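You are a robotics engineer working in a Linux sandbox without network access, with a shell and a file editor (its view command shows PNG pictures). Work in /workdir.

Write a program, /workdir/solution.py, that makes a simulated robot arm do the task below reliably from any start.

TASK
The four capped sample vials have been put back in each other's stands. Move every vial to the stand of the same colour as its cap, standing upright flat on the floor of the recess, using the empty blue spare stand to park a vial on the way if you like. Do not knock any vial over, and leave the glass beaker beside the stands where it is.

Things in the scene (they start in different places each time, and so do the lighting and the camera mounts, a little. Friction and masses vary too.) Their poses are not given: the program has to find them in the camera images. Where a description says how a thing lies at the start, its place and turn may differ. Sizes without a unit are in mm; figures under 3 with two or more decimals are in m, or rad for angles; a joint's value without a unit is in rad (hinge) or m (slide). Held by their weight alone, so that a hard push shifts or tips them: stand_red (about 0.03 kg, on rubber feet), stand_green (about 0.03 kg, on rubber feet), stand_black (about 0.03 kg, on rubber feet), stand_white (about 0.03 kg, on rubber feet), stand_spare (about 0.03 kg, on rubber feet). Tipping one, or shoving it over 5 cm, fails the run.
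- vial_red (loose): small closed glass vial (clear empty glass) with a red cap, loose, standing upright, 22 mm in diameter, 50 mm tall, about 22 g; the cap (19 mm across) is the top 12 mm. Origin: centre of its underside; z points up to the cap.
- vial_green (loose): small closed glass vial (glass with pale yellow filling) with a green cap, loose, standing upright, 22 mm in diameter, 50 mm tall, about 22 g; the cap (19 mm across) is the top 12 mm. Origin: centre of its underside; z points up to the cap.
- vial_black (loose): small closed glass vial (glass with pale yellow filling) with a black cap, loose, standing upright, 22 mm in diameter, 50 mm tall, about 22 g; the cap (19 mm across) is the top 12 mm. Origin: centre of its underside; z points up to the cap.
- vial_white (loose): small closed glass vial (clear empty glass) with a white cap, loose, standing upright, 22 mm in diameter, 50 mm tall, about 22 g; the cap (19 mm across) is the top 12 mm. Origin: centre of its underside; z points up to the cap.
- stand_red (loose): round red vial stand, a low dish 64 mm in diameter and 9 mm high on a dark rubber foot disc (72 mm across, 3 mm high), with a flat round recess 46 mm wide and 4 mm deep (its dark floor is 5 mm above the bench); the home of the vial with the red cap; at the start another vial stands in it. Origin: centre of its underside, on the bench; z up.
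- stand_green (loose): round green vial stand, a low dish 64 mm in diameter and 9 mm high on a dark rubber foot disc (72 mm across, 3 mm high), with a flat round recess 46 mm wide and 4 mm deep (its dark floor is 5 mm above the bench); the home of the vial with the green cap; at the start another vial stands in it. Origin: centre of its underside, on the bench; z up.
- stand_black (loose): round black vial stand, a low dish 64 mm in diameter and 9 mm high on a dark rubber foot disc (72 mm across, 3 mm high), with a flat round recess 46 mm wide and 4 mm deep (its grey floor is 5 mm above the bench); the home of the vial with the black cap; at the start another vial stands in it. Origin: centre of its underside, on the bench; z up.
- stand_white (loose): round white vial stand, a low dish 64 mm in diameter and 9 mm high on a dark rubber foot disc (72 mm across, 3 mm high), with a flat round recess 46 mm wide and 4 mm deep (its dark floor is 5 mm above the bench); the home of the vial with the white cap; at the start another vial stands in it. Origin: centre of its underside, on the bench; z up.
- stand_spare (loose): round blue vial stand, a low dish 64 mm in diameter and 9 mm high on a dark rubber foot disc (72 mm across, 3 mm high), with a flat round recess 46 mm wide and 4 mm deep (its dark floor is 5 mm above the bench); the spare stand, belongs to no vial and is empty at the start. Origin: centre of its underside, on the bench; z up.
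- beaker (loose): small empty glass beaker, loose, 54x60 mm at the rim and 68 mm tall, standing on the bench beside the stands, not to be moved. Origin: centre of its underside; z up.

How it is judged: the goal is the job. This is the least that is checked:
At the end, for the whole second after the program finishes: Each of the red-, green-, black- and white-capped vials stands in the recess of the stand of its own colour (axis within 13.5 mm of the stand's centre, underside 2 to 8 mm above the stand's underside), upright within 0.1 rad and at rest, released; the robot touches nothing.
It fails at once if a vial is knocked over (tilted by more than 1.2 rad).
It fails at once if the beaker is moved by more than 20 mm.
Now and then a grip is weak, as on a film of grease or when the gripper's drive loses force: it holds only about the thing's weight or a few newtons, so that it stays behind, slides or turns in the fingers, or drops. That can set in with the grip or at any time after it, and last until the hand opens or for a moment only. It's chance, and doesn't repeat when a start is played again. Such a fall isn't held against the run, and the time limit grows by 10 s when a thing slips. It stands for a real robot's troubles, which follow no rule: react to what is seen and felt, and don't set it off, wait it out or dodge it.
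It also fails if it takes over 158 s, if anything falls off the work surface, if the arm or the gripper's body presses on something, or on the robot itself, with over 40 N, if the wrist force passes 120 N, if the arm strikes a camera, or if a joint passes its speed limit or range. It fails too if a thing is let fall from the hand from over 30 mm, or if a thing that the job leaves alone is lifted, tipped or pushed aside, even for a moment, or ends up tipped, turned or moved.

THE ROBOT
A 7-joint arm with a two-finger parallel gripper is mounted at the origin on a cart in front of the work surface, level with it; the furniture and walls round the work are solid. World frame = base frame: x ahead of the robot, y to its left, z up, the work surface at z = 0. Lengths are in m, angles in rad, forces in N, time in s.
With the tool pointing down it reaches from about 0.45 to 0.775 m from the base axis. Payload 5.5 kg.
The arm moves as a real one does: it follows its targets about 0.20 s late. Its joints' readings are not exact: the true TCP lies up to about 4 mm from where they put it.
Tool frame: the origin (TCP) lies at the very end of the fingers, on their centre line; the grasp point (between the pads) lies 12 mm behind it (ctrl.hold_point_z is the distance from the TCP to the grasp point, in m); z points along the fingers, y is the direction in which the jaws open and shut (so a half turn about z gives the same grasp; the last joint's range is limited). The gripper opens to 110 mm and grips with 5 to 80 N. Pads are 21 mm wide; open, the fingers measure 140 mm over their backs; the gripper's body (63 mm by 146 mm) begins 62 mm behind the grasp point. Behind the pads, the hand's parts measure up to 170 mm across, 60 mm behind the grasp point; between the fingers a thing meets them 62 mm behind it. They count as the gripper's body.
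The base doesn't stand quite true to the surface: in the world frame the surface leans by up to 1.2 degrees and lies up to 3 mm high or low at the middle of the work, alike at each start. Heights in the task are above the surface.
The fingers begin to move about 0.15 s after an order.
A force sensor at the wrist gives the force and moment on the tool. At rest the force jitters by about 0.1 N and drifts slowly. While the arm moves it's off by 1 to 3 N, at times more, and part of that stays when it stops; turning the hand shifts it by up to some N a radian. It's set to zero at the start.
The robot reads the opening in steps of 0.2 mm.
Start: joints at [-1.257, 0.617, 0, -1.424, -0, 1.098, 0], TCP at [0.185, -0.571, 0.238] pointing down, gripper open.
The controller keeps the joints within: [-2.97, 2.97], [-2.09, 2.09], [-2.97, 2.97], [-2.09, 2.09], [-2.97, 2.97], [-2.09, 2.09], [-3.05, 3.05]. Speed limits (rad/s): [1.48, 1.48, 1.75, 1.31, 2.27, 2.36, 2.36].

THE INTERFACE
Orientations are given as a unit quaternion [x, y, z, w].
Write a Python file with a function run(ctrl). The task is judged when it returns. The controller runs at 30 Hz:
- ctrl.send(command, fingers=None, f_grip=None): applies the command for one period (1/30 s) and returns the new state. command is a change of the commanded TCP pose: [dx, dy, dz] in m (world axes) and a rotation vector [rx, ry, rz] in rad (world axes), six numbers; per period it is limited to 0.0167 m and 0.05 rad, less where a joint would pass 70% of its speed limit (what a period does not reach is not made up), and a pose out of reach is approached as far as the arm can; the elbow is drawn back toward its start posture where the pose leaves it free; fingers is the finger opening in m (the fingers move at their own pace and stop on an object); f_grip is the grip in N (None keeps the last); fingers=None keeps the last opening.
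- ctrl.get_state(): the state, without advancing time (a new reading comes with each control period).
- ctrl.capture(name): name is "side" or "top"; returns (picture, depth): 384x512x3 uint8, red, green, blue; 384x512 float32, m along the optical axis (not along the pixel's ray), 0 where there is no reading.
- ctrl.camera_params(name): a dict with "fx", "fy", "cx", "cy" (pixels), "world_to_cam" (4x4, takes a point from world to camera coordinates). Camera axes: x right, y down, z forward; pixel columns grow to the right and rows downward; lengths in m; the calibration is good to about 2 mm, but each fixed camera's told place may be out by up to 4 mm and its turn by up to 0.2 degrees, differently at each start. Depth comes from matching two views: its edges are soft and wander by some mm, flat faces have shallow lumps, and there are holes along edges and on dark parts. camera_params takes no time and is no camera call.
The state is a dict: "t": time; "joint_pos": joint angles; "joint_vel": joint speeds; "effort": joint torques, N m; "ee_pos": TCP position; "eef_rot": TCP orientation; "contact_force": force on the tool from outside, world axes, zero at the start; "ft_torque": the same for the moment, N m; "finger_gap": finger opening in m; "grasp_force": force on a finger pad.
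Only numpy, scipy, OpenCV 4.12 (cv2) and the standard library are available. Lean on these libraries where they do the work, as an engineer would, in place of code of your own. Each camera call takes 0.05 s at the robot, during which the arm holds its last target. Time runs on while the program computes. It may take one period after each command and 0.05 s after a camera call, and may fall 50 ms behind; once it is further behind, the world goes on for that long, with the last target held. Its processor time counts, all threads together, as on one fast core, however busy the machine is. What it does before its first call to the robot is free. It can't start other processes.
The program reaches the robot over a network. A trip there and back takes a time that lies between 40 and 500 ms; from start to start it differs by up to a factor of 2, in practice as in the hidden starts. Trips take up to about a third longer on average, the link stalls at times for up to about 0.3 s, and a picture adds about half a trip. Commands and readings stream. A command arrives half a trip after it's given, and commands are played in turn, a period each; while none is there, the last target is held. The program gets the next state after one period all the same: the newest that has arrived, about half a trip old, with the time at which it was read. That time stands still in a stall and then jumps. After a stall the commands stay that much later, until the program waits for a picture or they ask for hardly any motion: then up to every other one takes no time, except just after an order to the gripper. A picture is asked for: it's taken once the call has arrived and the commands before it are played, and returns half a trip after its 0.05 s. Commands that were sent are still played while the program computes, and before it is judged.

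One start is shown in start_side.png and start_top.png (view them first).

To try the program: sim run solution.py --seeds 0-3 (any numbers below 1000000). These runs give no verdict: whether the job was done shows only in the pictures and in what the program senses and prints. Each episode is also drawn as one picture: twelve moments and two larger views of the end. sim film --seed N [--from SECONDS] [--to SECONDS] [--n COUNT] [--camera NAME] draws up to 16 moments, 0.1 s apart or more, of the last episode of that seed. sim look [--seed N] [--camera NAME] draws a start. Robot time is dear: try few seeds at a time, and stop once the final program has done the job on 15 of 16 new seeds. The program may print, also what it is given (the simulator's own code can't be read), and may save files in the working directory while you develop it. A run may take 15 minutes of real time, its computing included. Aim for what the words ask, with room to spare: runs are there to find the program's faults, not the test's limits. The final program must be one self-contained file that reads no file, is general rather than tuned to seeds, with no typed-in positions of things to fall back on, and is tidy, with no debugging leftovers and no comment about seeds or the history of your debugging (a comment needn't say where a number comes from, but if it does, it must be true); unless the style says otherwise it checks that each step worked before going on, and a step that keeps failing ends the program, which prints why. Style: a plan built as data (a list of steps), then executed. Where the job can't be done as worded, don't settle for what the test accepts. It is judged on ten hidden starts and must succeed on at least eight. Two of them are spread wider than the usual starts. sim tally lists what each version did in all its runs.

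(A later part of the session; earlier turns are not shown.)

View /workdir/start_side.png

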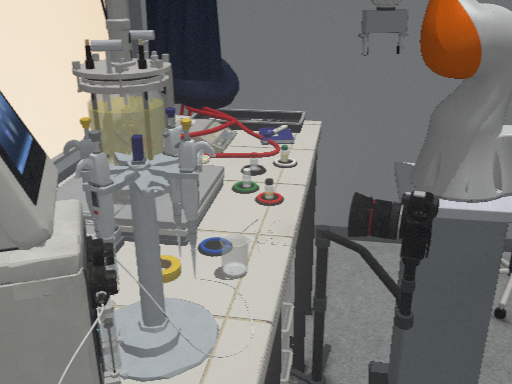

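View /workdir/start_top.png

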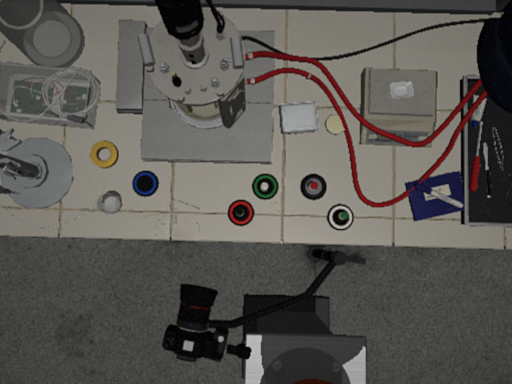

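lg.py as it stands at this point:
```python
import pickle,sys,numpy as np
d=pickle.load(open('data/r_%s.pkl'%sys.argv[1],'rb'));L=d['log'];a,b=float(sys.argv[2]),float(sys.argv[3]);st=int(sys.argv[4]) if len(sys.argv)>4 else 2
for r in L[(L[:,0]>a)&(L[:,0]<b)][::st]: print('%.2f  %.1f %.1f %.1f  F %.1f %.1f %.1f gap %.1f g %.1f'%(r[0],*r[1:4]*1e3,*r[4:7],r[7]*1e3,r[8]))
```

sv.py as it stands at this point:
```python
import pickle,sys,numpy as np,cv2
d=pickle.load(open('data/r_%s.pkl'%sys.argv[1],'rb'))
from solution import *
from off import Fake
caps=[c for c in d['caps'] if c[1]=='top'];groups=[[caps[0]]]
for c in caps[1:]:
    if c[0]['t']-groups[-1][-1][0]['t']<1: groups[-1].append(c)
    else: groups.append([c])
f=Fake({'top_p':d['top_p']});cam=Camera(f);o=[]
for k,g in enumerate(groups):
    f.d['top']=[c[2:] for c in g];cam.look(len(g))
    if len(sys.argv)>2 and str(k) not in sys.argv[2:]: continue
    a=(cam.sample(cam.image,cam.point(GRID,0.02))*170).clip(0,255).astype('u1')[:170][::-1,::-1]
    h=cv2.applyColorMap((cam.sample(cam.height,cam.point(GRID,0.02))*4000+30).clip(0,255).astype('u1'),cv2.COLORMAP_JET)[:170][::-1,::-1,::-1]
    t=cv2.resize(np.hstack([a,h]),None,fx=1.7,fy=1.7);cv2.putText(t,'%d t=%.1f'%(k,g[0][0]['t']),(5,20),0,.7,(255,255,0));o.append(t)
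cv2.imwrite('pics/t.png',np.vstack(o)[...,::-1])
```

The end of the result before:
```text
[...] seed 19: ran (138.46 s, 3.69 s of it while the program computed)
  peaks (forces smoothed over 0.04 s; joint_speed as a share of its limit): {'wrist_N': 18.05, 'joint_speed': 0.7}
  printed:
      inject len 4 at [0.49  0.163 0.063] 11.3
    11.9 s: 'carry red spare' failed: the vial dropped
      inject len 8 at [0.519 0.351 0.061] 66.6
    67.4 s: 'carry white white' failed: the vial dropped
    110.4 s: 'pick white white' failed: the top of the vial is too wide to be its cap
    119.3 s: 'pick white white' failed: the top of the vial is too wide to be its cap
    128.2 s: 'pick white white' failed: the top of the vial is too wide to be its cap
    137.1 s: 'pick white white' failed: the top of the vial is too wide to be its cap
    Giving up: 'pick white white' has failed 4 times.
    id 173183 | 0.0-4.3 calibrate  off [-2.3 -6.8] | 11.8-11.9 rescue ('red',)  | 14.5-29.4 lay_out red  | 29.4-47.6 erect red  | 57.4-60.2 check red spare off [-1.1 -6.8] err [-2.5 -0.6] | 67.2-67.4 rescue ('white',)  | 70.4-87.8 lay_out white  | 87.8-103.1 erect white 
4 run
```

```bash
cd /workdir; python3 lg.py 178063 72.5 76.2 3; echo; python3 lg.py 173183 74.5 79 6; echo;  python3 lg.py 178063 121 128.5 8; python3 sv.py 173183 2 5 6 ; cp pics/t.png pics/s.png; python3 sv.py 178063 4 5 6 7 8 9;  sim film --seed 17 --from 36.0 --to 37.1 --n 12 --camera side
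```

View /workdir/pics/s.png

View /workdir/pics/t.png

```text
72.53  510.5 86.3 100.5  F 0.1 0.1 0.1 gap 40.0 g 0.0
72.62  510.5 86.4 99.9  F -0.2 -0.1 0.7 gap 40.0 g 0.0
72.72  510.6 86.5 97.6  F 0.0 0.4 0.6 gap 40.0 g 0.0
72.83  510.6 86.5 93.0  F -0.0 0.6 0.7 gap 40.0 g 0.0
72.92  510.6 86.5 86.7  F 0.2 0.9 0.9 gap 40.0 g 0.0
73.03  510.6 86.5 79.5  F -0.2 -0.1 0.4 gap 40.0 g 0.0
73.12  510.6 86.5 72.0  F 0.4 -0.3 0.5 gap 40.0 g 0.0
73.22  510.6 86.5 64.4  F 0.2 0.3 0.3 gap 40.0 g 0.0
73.33  510.6 86.5 56.7  F 0.1 -0.1 0.3 gap 40.0 g 0.0
73.42  510.6 86.5 49.6  F 0.4 0.3 -0.2 gap 40.0 g 0.0
73.53  510.5 86.5 44.1  F 0.3 0.2 -0.2 gap 40.0 g 0.0
73.62  510.5 86.5 41.0  F 0.4 0.3 -0.2 gap 40.0 g 0.0
73.72  510.5 86.5 39.5  F 0.4 0.1 -0.3 gap 40.0 g 0.0
73.83  510.5 86.5 38.9  F 0.1 -0.0 0.0 gap 40.0 g 0.0
73.92  510.5 86.5 38.7  F 0.2 0.0 0.3 gap 40.0 g 0.0
74.03  510.5 86.5 38.6  F 0.2 -0.0 0.2 gap 40.0 g 0.0
74.12  510.5 86.5 38.6  F 0.3 -0.0 0.3 gap 36.3 g 0.0
74.22  510.5 86.5 38.6  F 0.2 0.2 0.3 gap 30.8 g 0.0
74.33  510.5 86.5 38.6  F 0.1 0.1 0.1 gap 25.2 g 0.0
74.42  510.5 86.5 38.6  F 0.0 0.1 0.3 gap 19.3 g 0.0
74.53  510.5 86.5 38.6  F 0.2 0.1 0.2 gap 18.7 g 12.0
74.62  510.5 86.5 38.5  F 0.1 0.0 0.3 gap 18.7 g 12.0
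74.72  510.5 86.5 38.6  F 0.1 0.0 0.2 gap 18.7 g 12.0
74.83  510.5 86.5 38.5  F -0.1 0.2 0.4 gap 18.7 g 12.0
74.92  510.5 86.5 38.6  F 0.2 0.2 -0.1 gap 18.7 g 12.0
75.03  510.5 86.5 39.2  F 0.0 0.0 -0.3 gap 18.7 g 12.0
75.12  510.5 86.5 41.4  F 0.1 0.3 -0.2 gap 18.7 g 12.0
75.22  510.5 86.5 45.8  F 0.4 0.4 -0.4 gap 18.7 g 12.0
75.33  510.5 86.5 51.6  F 0.5 0.4 0.1 gap 18.7 g 12.0
75.42  510.6 86.5 57.0  F 0.2 0.5 0.0 gap 18.7 g 12.0
75.53  510.6 86.5 60.6  F 0.3 0.0 0.3 gap 19.1 g 1.3
75.62  510.6 86.5 62.3  F -0.0 0.2 0.2 gap 12.3 g 0.0
75.72  510.6 86.5 63.1  F 0.0 0.3 0.0 gap 1.6 g 0.0
75.83  510.5 86.5 63.4  F 0.1 0.1 0.3 gap 0.4 g 0.0
75.92  510.5 86.5 63.5  F -0.0 0.0 0.1 gap 0.4 g 0.0
76.03  510.5 86.5 63.5  F 0.2 0.1 0.0 gap 0.4 g 0.0
76.12  510.5 86.5 63.6  F 0.2 0.2 -0.3 gap 0.4 g 0.0

74.53  552.4 359.8 98.3  F -0.4 -0.1 -0.2 gap 40.0 g 0.0
74.72  552.5 359.9 98.1  F -0.3 -0.1 0.2 gap 40.0 g 0.0
74.92  552.5 359.9 93.0  F -0.1 -0.2 0.9 gap 40.0 g 0.0
75.12  552.5 359.9 80.3  F 0.6 0.2 -0.1 gap 40.0 g 0.0
75.33  552.5 359.9 65.3  F -0.0 -0.1 -0.2 gap 40.0 g 0.0
75.53  552.5 359.9 49.8  F -0.1 -0.5 -0.2 gap 40.0 g 0.0
75.72  552.5 359.9 34.2  F -0.4 0.3 -0.2 gap 40.0 g 0.0
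75.92  552.4 359.9 21.3  F -0.3 -0.2 -0.8 gap 40.0 g 0.0
76.12  552.4 359.8 16.4  F -0.2 0.1 0.1 gap 40.0 g 0.0
76.33  552.5 359.9 15.5  F -0.1 0.1 0.2 gap 40.0 g 0.0
76.53  552.5 359.9 15.4  F -0.4 0.1 -0.1 gap 40.0 g 0.0
76.72  552.5 359.9 14.8  F -0.3 -0.2 -0.2 gap 40.0 g 0.0
76.92  552.5 359.9 14.4  F -0.5 -0.1 -0.1 gap 40.0 g 0.0
77.12  552.5 359.9 13.9  F -0.0 0.0 -0.1 gap 40.0 g 0.0
77.33  552.5 359.9 13.5  F -0.2 0.1 -0.2 gap 40.0 g 0.0
77.53  552.5 359.9 13.1  F -0.1 0.1 0.0 gap 40.0 g 0.0
77.72  552.5 359.9 12.6  F -0.0 -0.0 0.1 gap 40.0 g 0.0
77.92  552.5 359.9 12.2  F -0.3 -0.1 -0.2 gap 40.0 g 0.0
78.12  552.5 359.9 11.7  F -0.3 -0.2 -0.2 gap 40.0 g 0.0
78.33  552.5 359.9 11.2  F -0.2 -0.1 -0.0 gap 40.0 g 0.0
78.53  552.5 359.9 10.8  F -0.1 -0.1 -0.2 gap 40.0 g 0.0
78.72  552.5 359.9 10.5  F -0.1 0.0 -0.1 gap 40.0 g 0.0
78.92  552.5 359.9 10.4  F -0.1 -0.2 -0.2 gap 40.0 g 0.0

121.01  513.2 87.1 61.8  F 0.1 0.0 0.1 gap 40.0 g 0.0
121.28  513.1 87.1 44.1  F 0.2 0.1 -0.5 gap 40.0 g 0.0
121.54  513.1 87.0 39.0  F 0.5 0.3 0.0 gap 40.0 g 0.0
121.81  513.1 87.1 38.6  F 0.3 0.2 0.2 gap 39.2 g 0.0
122.08  513.1 87.0 38.5  F 0.2 0.3 0.1 gap 25.2 g 0.0
122.34  513.1 87.0 38.5  F 0.3 0.2 0.3 gap 18.7 g 12.0
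122.61  513.1 87.1 38.5  F 0.2 0.2 0.2 gap 19.1 g 0.3
122.88  513.1 87.1 38.5  F 0.2 0.2 0.2 gap 26.7 g 0.0
123.14  513.1 87.1 38.5  F 0.2 0.2 0.2 gap 39.8 g 0.0
123.41  513.1 87.1 38.5  F 0.3 0.3 0.2 gap 31.0 g 0.0
123.67  513.2 87.1 38.5  F 0.3 0.1 0.4 gap 18.7 g 12.0
123.94  513.1 87.1 38.5  F 0.2 0.2 0.3 gap 18.7 g 12.0
124.21  513.1 87.0 39.1  F 0.5 0.5 -0.5 gap 18.7 g 12.0
124.47  513.1 87.0 49.6  F -0.5 0.1 0.3 gap 18.7 g 12.0
124.74  513.2 87.1 61.3  F 0.3 -0.3 0.1 gap 18.7 g 12.0
125.01  513.1 87.0 63.3  F 0.3 0.0 0.1 gap 18.7 g 12.0
125.28  508.5 79.5 63.6  F 0.5 1.4 0.1 gap 18.7 g 12.0
125.54  493.1 56.0 64.0  F -0.5 0.8 -0.2 gap 18.7 g 12.0
125.81  475.9 36.8 64.3  F -0.7 -0.3 -0.3 gap 18.7 g 12.0
126.08  471.8 32.3 64.4  F 0.2 0.3 0.1 gap 18.7 g 12.0
126.34  471.4 31.9 64.4  F 0.1 0.1 -0.1 gap 18.7 g 12.0
126.61  471.4 31.9 61.6  F 0.1 0.4 0.4 gap 18.7 g 12.0
126.88  471.4 31.9 53.2  F 0.4 0.1 -0.6 gap 18.7 g 12.0
127.14  471.5 31.9 47.9  F -0.1 1.3 11.4 gap 18.7 g 12.0
127.41  471.5 31.9 48.1  F -0.4 0.9 5.5 gap 18.7 g 12.0
127.67  471.5 31.9 48.2  F -0.4 0.6 3.9 gap 18.7 g 12.0
127.94  471.5 31.9 48.0  F -0.5 0.6 6.2 gap 18.7 g 12.0
128.21  471.4 31.9 48.3  F 0.2 0.1 0.1 gap 29.1 g 0.0
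128.47  471.4 31.9 48.3  F 0.0 0.3 0.1 gap 40.0 g 0.0
picture: /workdir/pics/part_3_17.png
```

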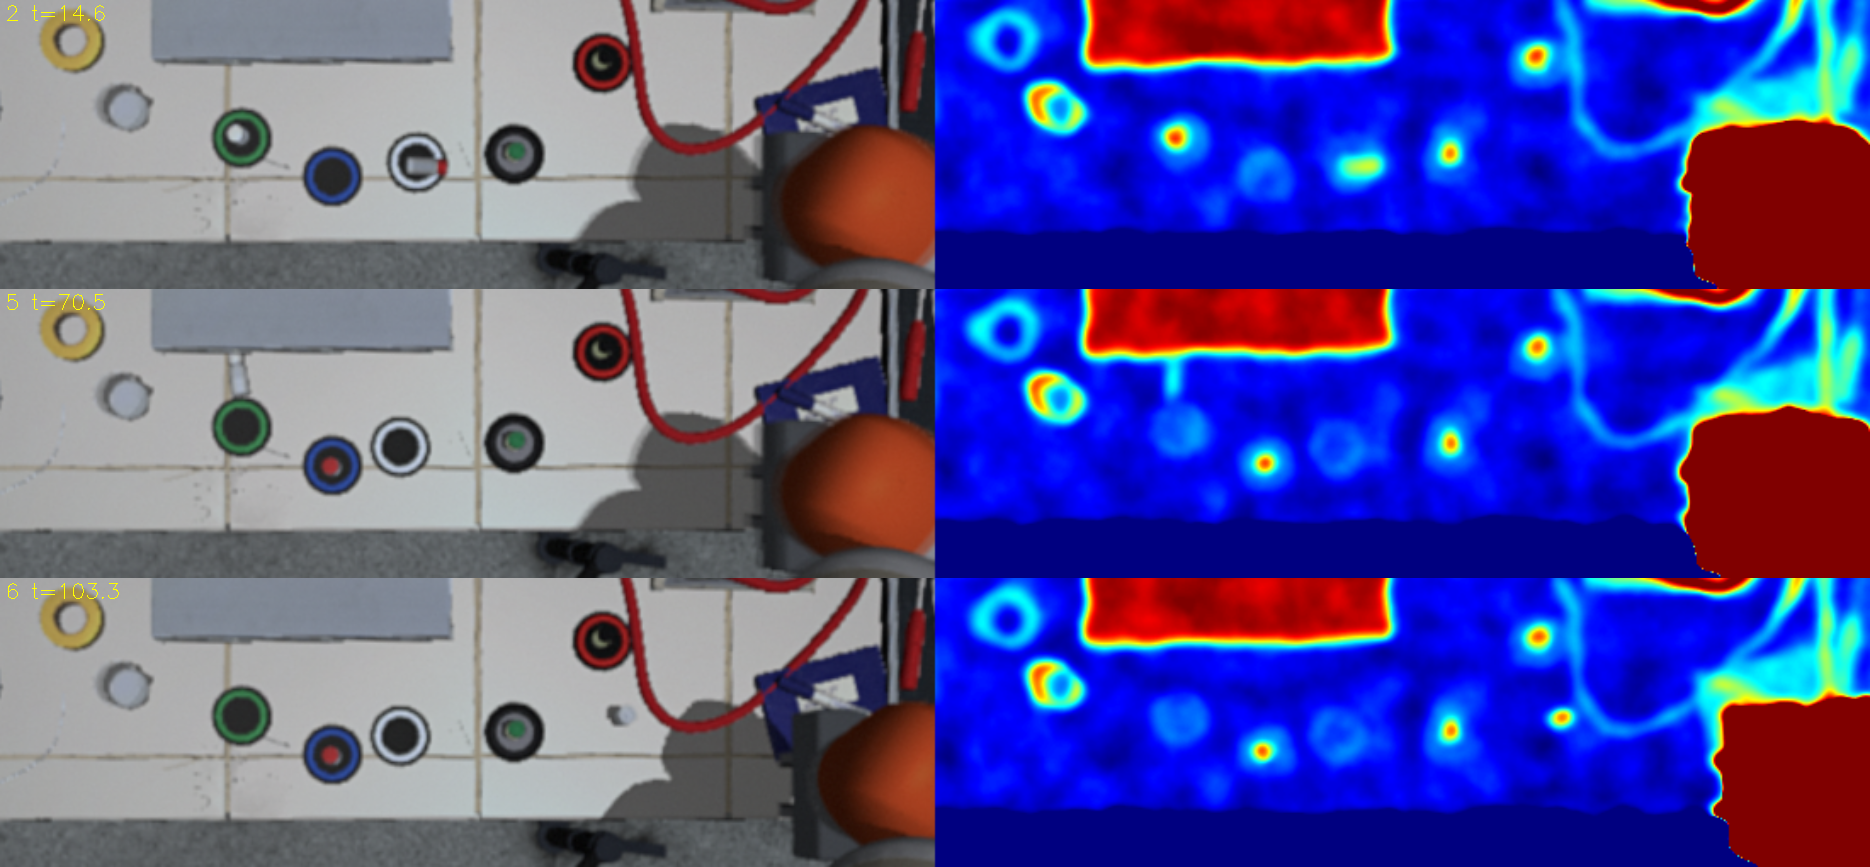

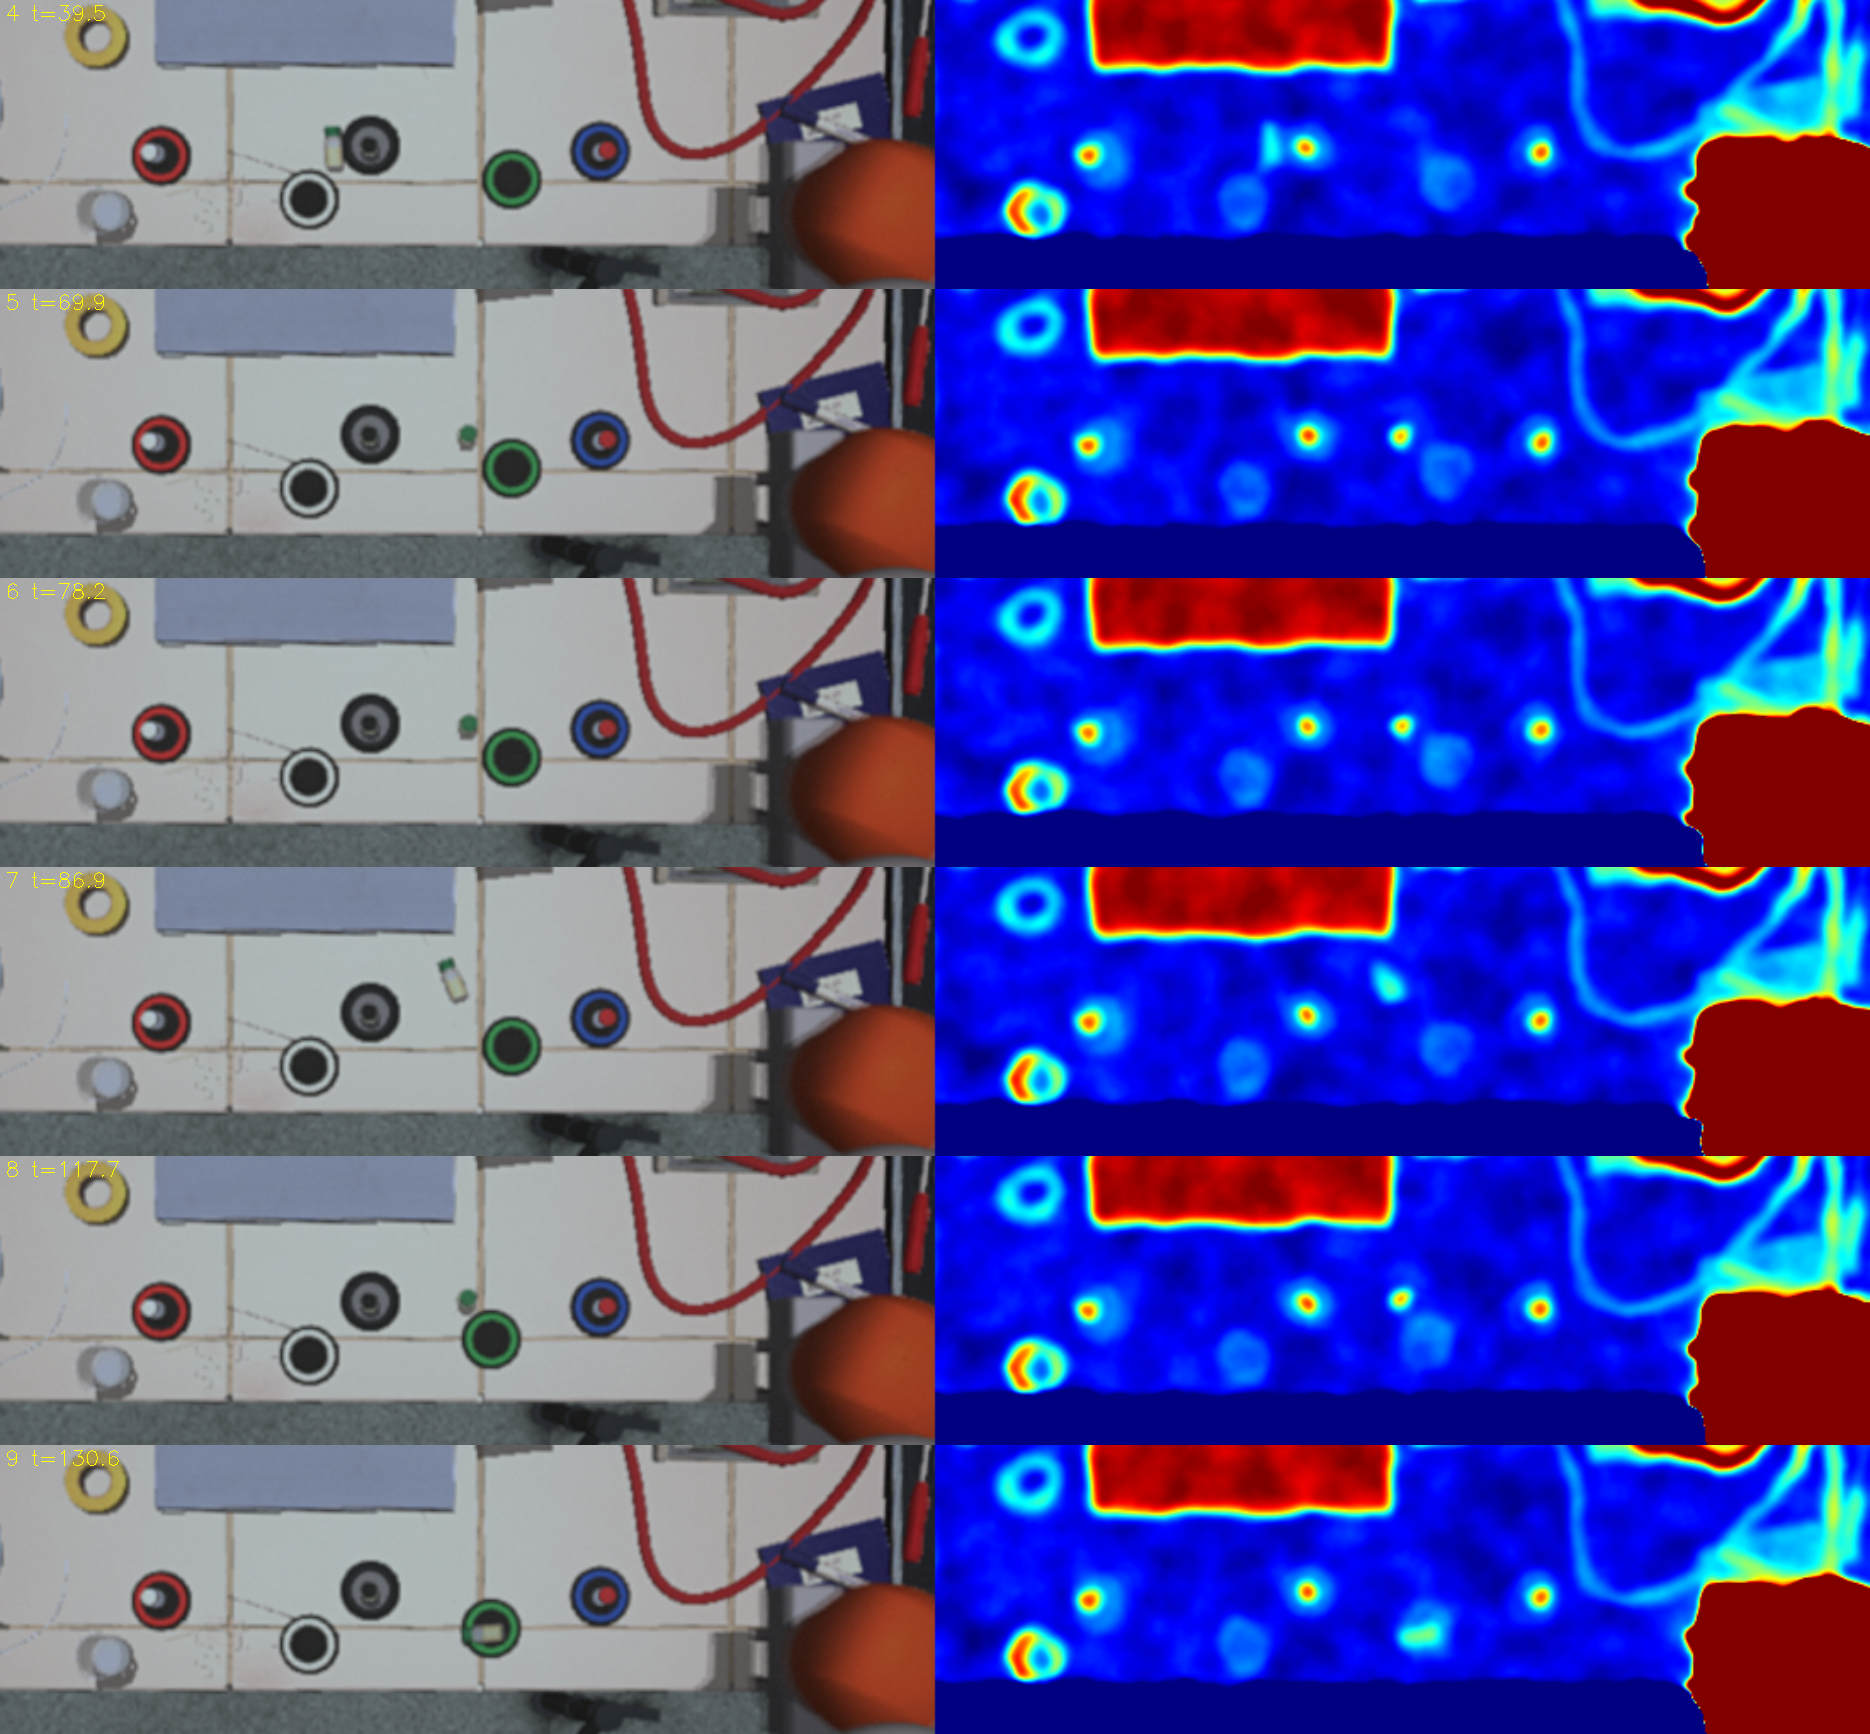

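```bash
cd /workdir; python3 lg.py 173183 79 80.2 4; cat > tail_hop.py <<'E'

def run(ctrl):
    job=Job(ctrl);job.survey(None);job.calibrate(None);arm=job.arm;cam=job.cam
    room=job.bench.room(job.stands);lying=[];n=0
    CFG=[('cap',.038,.025,.13),('body',.024,.038,.13),('cap',.038,.025,.07)]
    for name in ('red','green','black','white'):
        v=job.vials[name];xy,base=v.xy,v.base;first=True
        while arm.state['t']<140:
            kind,gh,ch,sp=CFG[n%3];n+=1
            r=room.copy()
            for u in lying: r=np.minimum(r,distance(GRID,u)-.05)
            r=ndimage.minimum_filter(r,(1,25))*(abs(GRID[...,1]-.08)<.3)*(GRID[...,0]<.6)
            spot=best_cell(np.minimum(r,.035)-.02*distance(GRID,xy))
            job.travel(job.tcp(xy,.1));arm.move(job.tcp(xy,base+gh),.12);job.grip();g=job.held_gap
            a=spot+[0,.045];b=spot-[0,.05]
            arm.follow([job.tcp(xy,.12 if first else .075),job.tcp(a,.12 if first else .075)],.25);arm.move(job.tcp(a,gh+ch),.15,tolerance=.002);first=False
            k=[0]
            def w():
                if arm.pos[1]-job.offset[1]<spot[1]+.008: k[0]+=1
                if 0<k[0]<8: arm.ctrl.c.send(np.zeros(6),fingers=g+.0007) if False else None
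                return job.dropped()
            t0=Arm.tick
            def tk(s,pos=None,rot=None,fingers=None):
                if 0<k[0]<7: fingers=g+.0008
                elif k[0]>=7: fingers=0.
                t0(s,pos,rot,fingers)
            Arm.tick=tk;arm.follow([job.tcp(b,gh+ch)],sp,watch=w);arm.wait(.3);Arm.tick=t0
            if not job.dropped(): print(kind,sp,'not dropped',arm.state['finger_gap']);job.set_down(gh,gh-.003)
            job.travel(cam.point([.45,spot[1]-.2],.13),tolerance=.02);cam.look(2)
            others={str(i):Vial(u+d,0) for i,u in enumerate(lying) for d in [0]}
            others.update({str((i,j)):Vial(u+.02*SPOKES[j*12],0) for i,u in enumerate(lying) for j in range(6)})
            others.update({q:job.vials[q] for q in job.vials if q!=name})
            try: s=find_stray_vial(cam,job.bench,job.stands,others,name)
            except StepFailed: print(kind,sp,name,'LOST');break
            print(kind,sp,name,'upright' if s.heading is None else 'TOPPLED %.1f'%s.heading,(s.xy-spot).round(3),round(float(lookup(room,s.xy[None])[0]),3))
            if s.heading is not None: lying.append(s.xy);break
            xy,base=s.xy,0
E
cat solution.py tail_hop.py tail_dbg.py > dbg.py; echo "VERBOSE=0" >> dbg.py; sim run dbg.py --seeds 22-24 | grep -v drawn
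```

```text
79.03  552.5 359.9 10.6  F -0.2 0.1 -0.1 gap 40.0 g 0.0
79.16  552.5 359.9 10.8  F -0.2 -0.1 -0.1 gap 34.9 g 0.0
79.29  552.5 359.9 10.8  F -0.3 0.0 -0.1 gap 27.3 g 0.0
79.42  552.5 359.9 10.8  F -0.3 -0.0 -0.1 gap 19.9 g 11.5
79.56  552.5 359.9 10.8  F -0.1 -0.1 -0.1 gap 19.7 g 11.2
79.69  552.5 359.9 11.0  F -0.8 -0.2 3.8 gap 19.3 g 12.0
79.83  552.5 359.9 11.0  F -1.0 -0.2 3.8 gap 19.3 g 12.0
79.96  552.5 359.9 11.2  F -0.6 -0.0 0.4 gap 19.3 g 11.4
80.09  552.4 359.8 14.2  F -0.2 -0.3 -1.2 gap 19.3 g 11.2
seed 22: ran (82.64 s, 1.57 s of it while the program computed)
  peaks (forces smoothed over 0.04 s; joint_speed as a share of its limit): {'wrist_N': 14.92, 'joint_speed': 0.62}
  printed:
    cap 0.13 red TOPPLED -2.9 [-0.05  -0.011] 0.026
    body 0.13 not dropped 0.02145
    body 0.13 green upright [-0.001 -0.049] 0.028
    cap 0.07 green LOST
    cap 0.13 not dropped 0.01872
    cap 0.13 black upright [-0.003 -0.052] 0.039
    body 0.13 not dropped 0.02145
    body 0.13 black upright [-0.003 -0.05 ] 0.043
    cap 0.07 black TOPPLED 4.4 [-0.054 -0.021] 0.015
    cap 0.13 white LOST
    id 160000 | 0.0-4.2 calibrate (None,) off [-0.3  0.4]
seed 23: ran (66.18 s, 2.07 s of it while the program computed)
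  peaks (forces smoothed over 0.04 s; joint_speed as a share of its limit): {'wrist_N': 16.91, 'joint_speed': 0.56}
  printed:
    cap 0.13 red TOPPLED 4.5 [-0.028 -0.054] 0.011
    body 0.13 not dropped 0.02145
    body 0.13 green upright [-0.002 -0.049] 0.034
    cap 0.07 green upright [-0.001  0.   ] 0.035
    cap 0.13 green TOPPLED 5.0 [ 0.01  -0.053] 0.026
    body 0.13 black TOPPLED 5.1 [ 0.022 -0.056] 0.041
    cap 0.07 white TOPPLED 2.2 [ 0.028 -0.039] 0.05
    id 130273 | 0.0-4.1 calibrate (None,) off [-1.8  1.8]
seed 24: ran (45.93 s, 1.79 s of it while the program computed)
  peaks (forces smoothed over 0.04 s; joint_speed as a share of its limit): {'wrist_N': 3.28, 'joint_speed': 0.47}
  printed:
    cap 0.13 red TOPPLED 1.8 [-0.007  0.043] 0.016
    body 0.13 green TOPPLED 2.4 [-0.015  0.058] 0.051
    cap 0.07 black TOPPLED 4.1 [-0.037 -0.038] 0.014
    cap 0.13 white TOPPLED 4.7 [-0.002 -0.052] 0.046
    id 179131 | 0.0-4.2 calibrate (None,) off [ 2.6 -6.1]
3 run
```

```bash
cd /workdir; sed -e "s/CFG=\[.*/CFG=[('h5',.038,.005,.13),('h10',.038,.010,.13),('h15',.038,.015,.13)]/" -e "s/if 0<k\[0\]<7: fingers=g+.0008/if 0<k[0]: fingers=min(g+.0012*k[0],.04)/" -e "/elif k\[0\]>=7/d" -e "/if not job.dropped()/d" tail_hop.py > tail_hop2.py; cat solution.py tail_hop2.py tail_dbg.py > dbg.py; echo "VERBOSE=0" >> dbg.py; sim run dbg.py --seeds 22-24 | grep -v drawn
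```

```text
seed 22: ran (144.52 s, 2.84 s of it while the program computed)
  peaks (forces smoothed over 0.04 s; joint_speed as a share of its limit): {'wrist_N': 3.27, 'joint_speed': 0.65}
  printed:
    h5 0.13 red upright [0.001 0.003] 0.055
    h10 0.13 red upright [0.002 0.001] 0.057
    h15 0.13 red upright [ 0.001 -0.003] 0.06
    h5 0.13 red upright [ 0.002 -0.003] 0.062
    h10 0.13 red upright [ 0.001 -0.001] 0.062
    h15 0.13 red TOPPLED 4.7 [-0.004 -0.052] 0.032
    h5 0.13 green upright [-0.001  0.   ] 0.037
    h10 0.13 green upright [ 0.002 -0.   ] 0.036
    h15 0.13 green TOPPLED 5.4 [ 0.032 -0.035] 0.015
    h5 0.13 black upright [ 0.002 -0.001] 0.037
    h10 0.13 black upright [ 0.    -0.002] 0.039
    h15 0.13 black TOPPLED 5.3 [-0.01  -0.051] 0.046
    h5 0.13 white upright [ 0.001 -0.003] 0.041
    h10 0.13 white upright [ 0.    -0.001] 0.04
    h15 0.13 white TOPPLED 5.5 [ 0.04  -0.027] 0.056
    id 160000 | 0.0-4.2 calibrate (None,) off [-0.3  0.4]
seed 23: ran (117.21 s, 2.62 s of it while the program computed)
  peaks (forces smoothed over 0.04 s; joint_speed as a share of its limit): {'wrist_N': 3.3, 'joint_speed': 0.49}
  printed:
    h5 0.13 red upright [-0.002 -0.001] 0.044
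    h10 0.13 red upright [-0.002 -0.001] 0.043
    h15 0.13 red TOPPLED 5.7 [ 0.037 -0.028] 0.026
    h5 0.13 green upright [-0.001 -0.002] 0.039
    h10 0.13 green upright [ 0.001 -0.004] 0.041
    h15 0.13 green TOPPLED 5.2 [ 0.024 -0.044] 0.059
    h5 0.13 black upright [-0.    -0.001] 0.036
    h10 0.13 black upright [ 0.001 -0.   ] 0.037
    h15 0.13 black TOPPLED 5.3 [ 0.027 -0.041] 0.032
    h5 0.13 white upright [ 0.002 -0.   ] 0.053
    h10 0.13 white upright [-0.001 -0.001] 0.05
    h15 0.13 white TOPPLED 1.3 [-0.011 -0.051] 0.016
    id 130273 | 0.0-4.1 calibrate (None,) off [-1.8  1.3]
seed 24: ran (108.37 s, 2.52 s of it while the program computed)
  peaks (forces smoothed over 0.04 s; joint_speed as a share of its limit): {'wrist_N': 3.3, 'joint_speed': 0.47}
  printed:
    h5 0.13 red upright [-0.001  0.004] 0.038
    h10 0.13 red upright [ 0.001 -0.001] 0.041
    h15 0.13 red TOPPLED 5.9 [0.056 0.013] 0.034
    h5 0.13 green upright [-0.002 -0.001] 0.042
    h10 0.13 green upright [-0.001 -0.001] 0.043
    h15 0.13 green TOPPLED 5.0 [-0.036 -0.041] 0.023
    h5 0.13 black upright [-0.     0.002] 0.036
    h10 0.13 black upright [ 0.004 -0.002] 0.039
    h15 0.13 black TOPPLED 5.8 [ 0.053 -0.002] 0.044
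    h5 0.13 white upright [0.003 0.   ] 0.044
    h10 0.13 white TOPPLED 4.6 [-0.013 -0.045] 0.045
    id 179131 | 0.0-4.2 calibrate (None,) off [ 2.6 -6.1]
3 run
```

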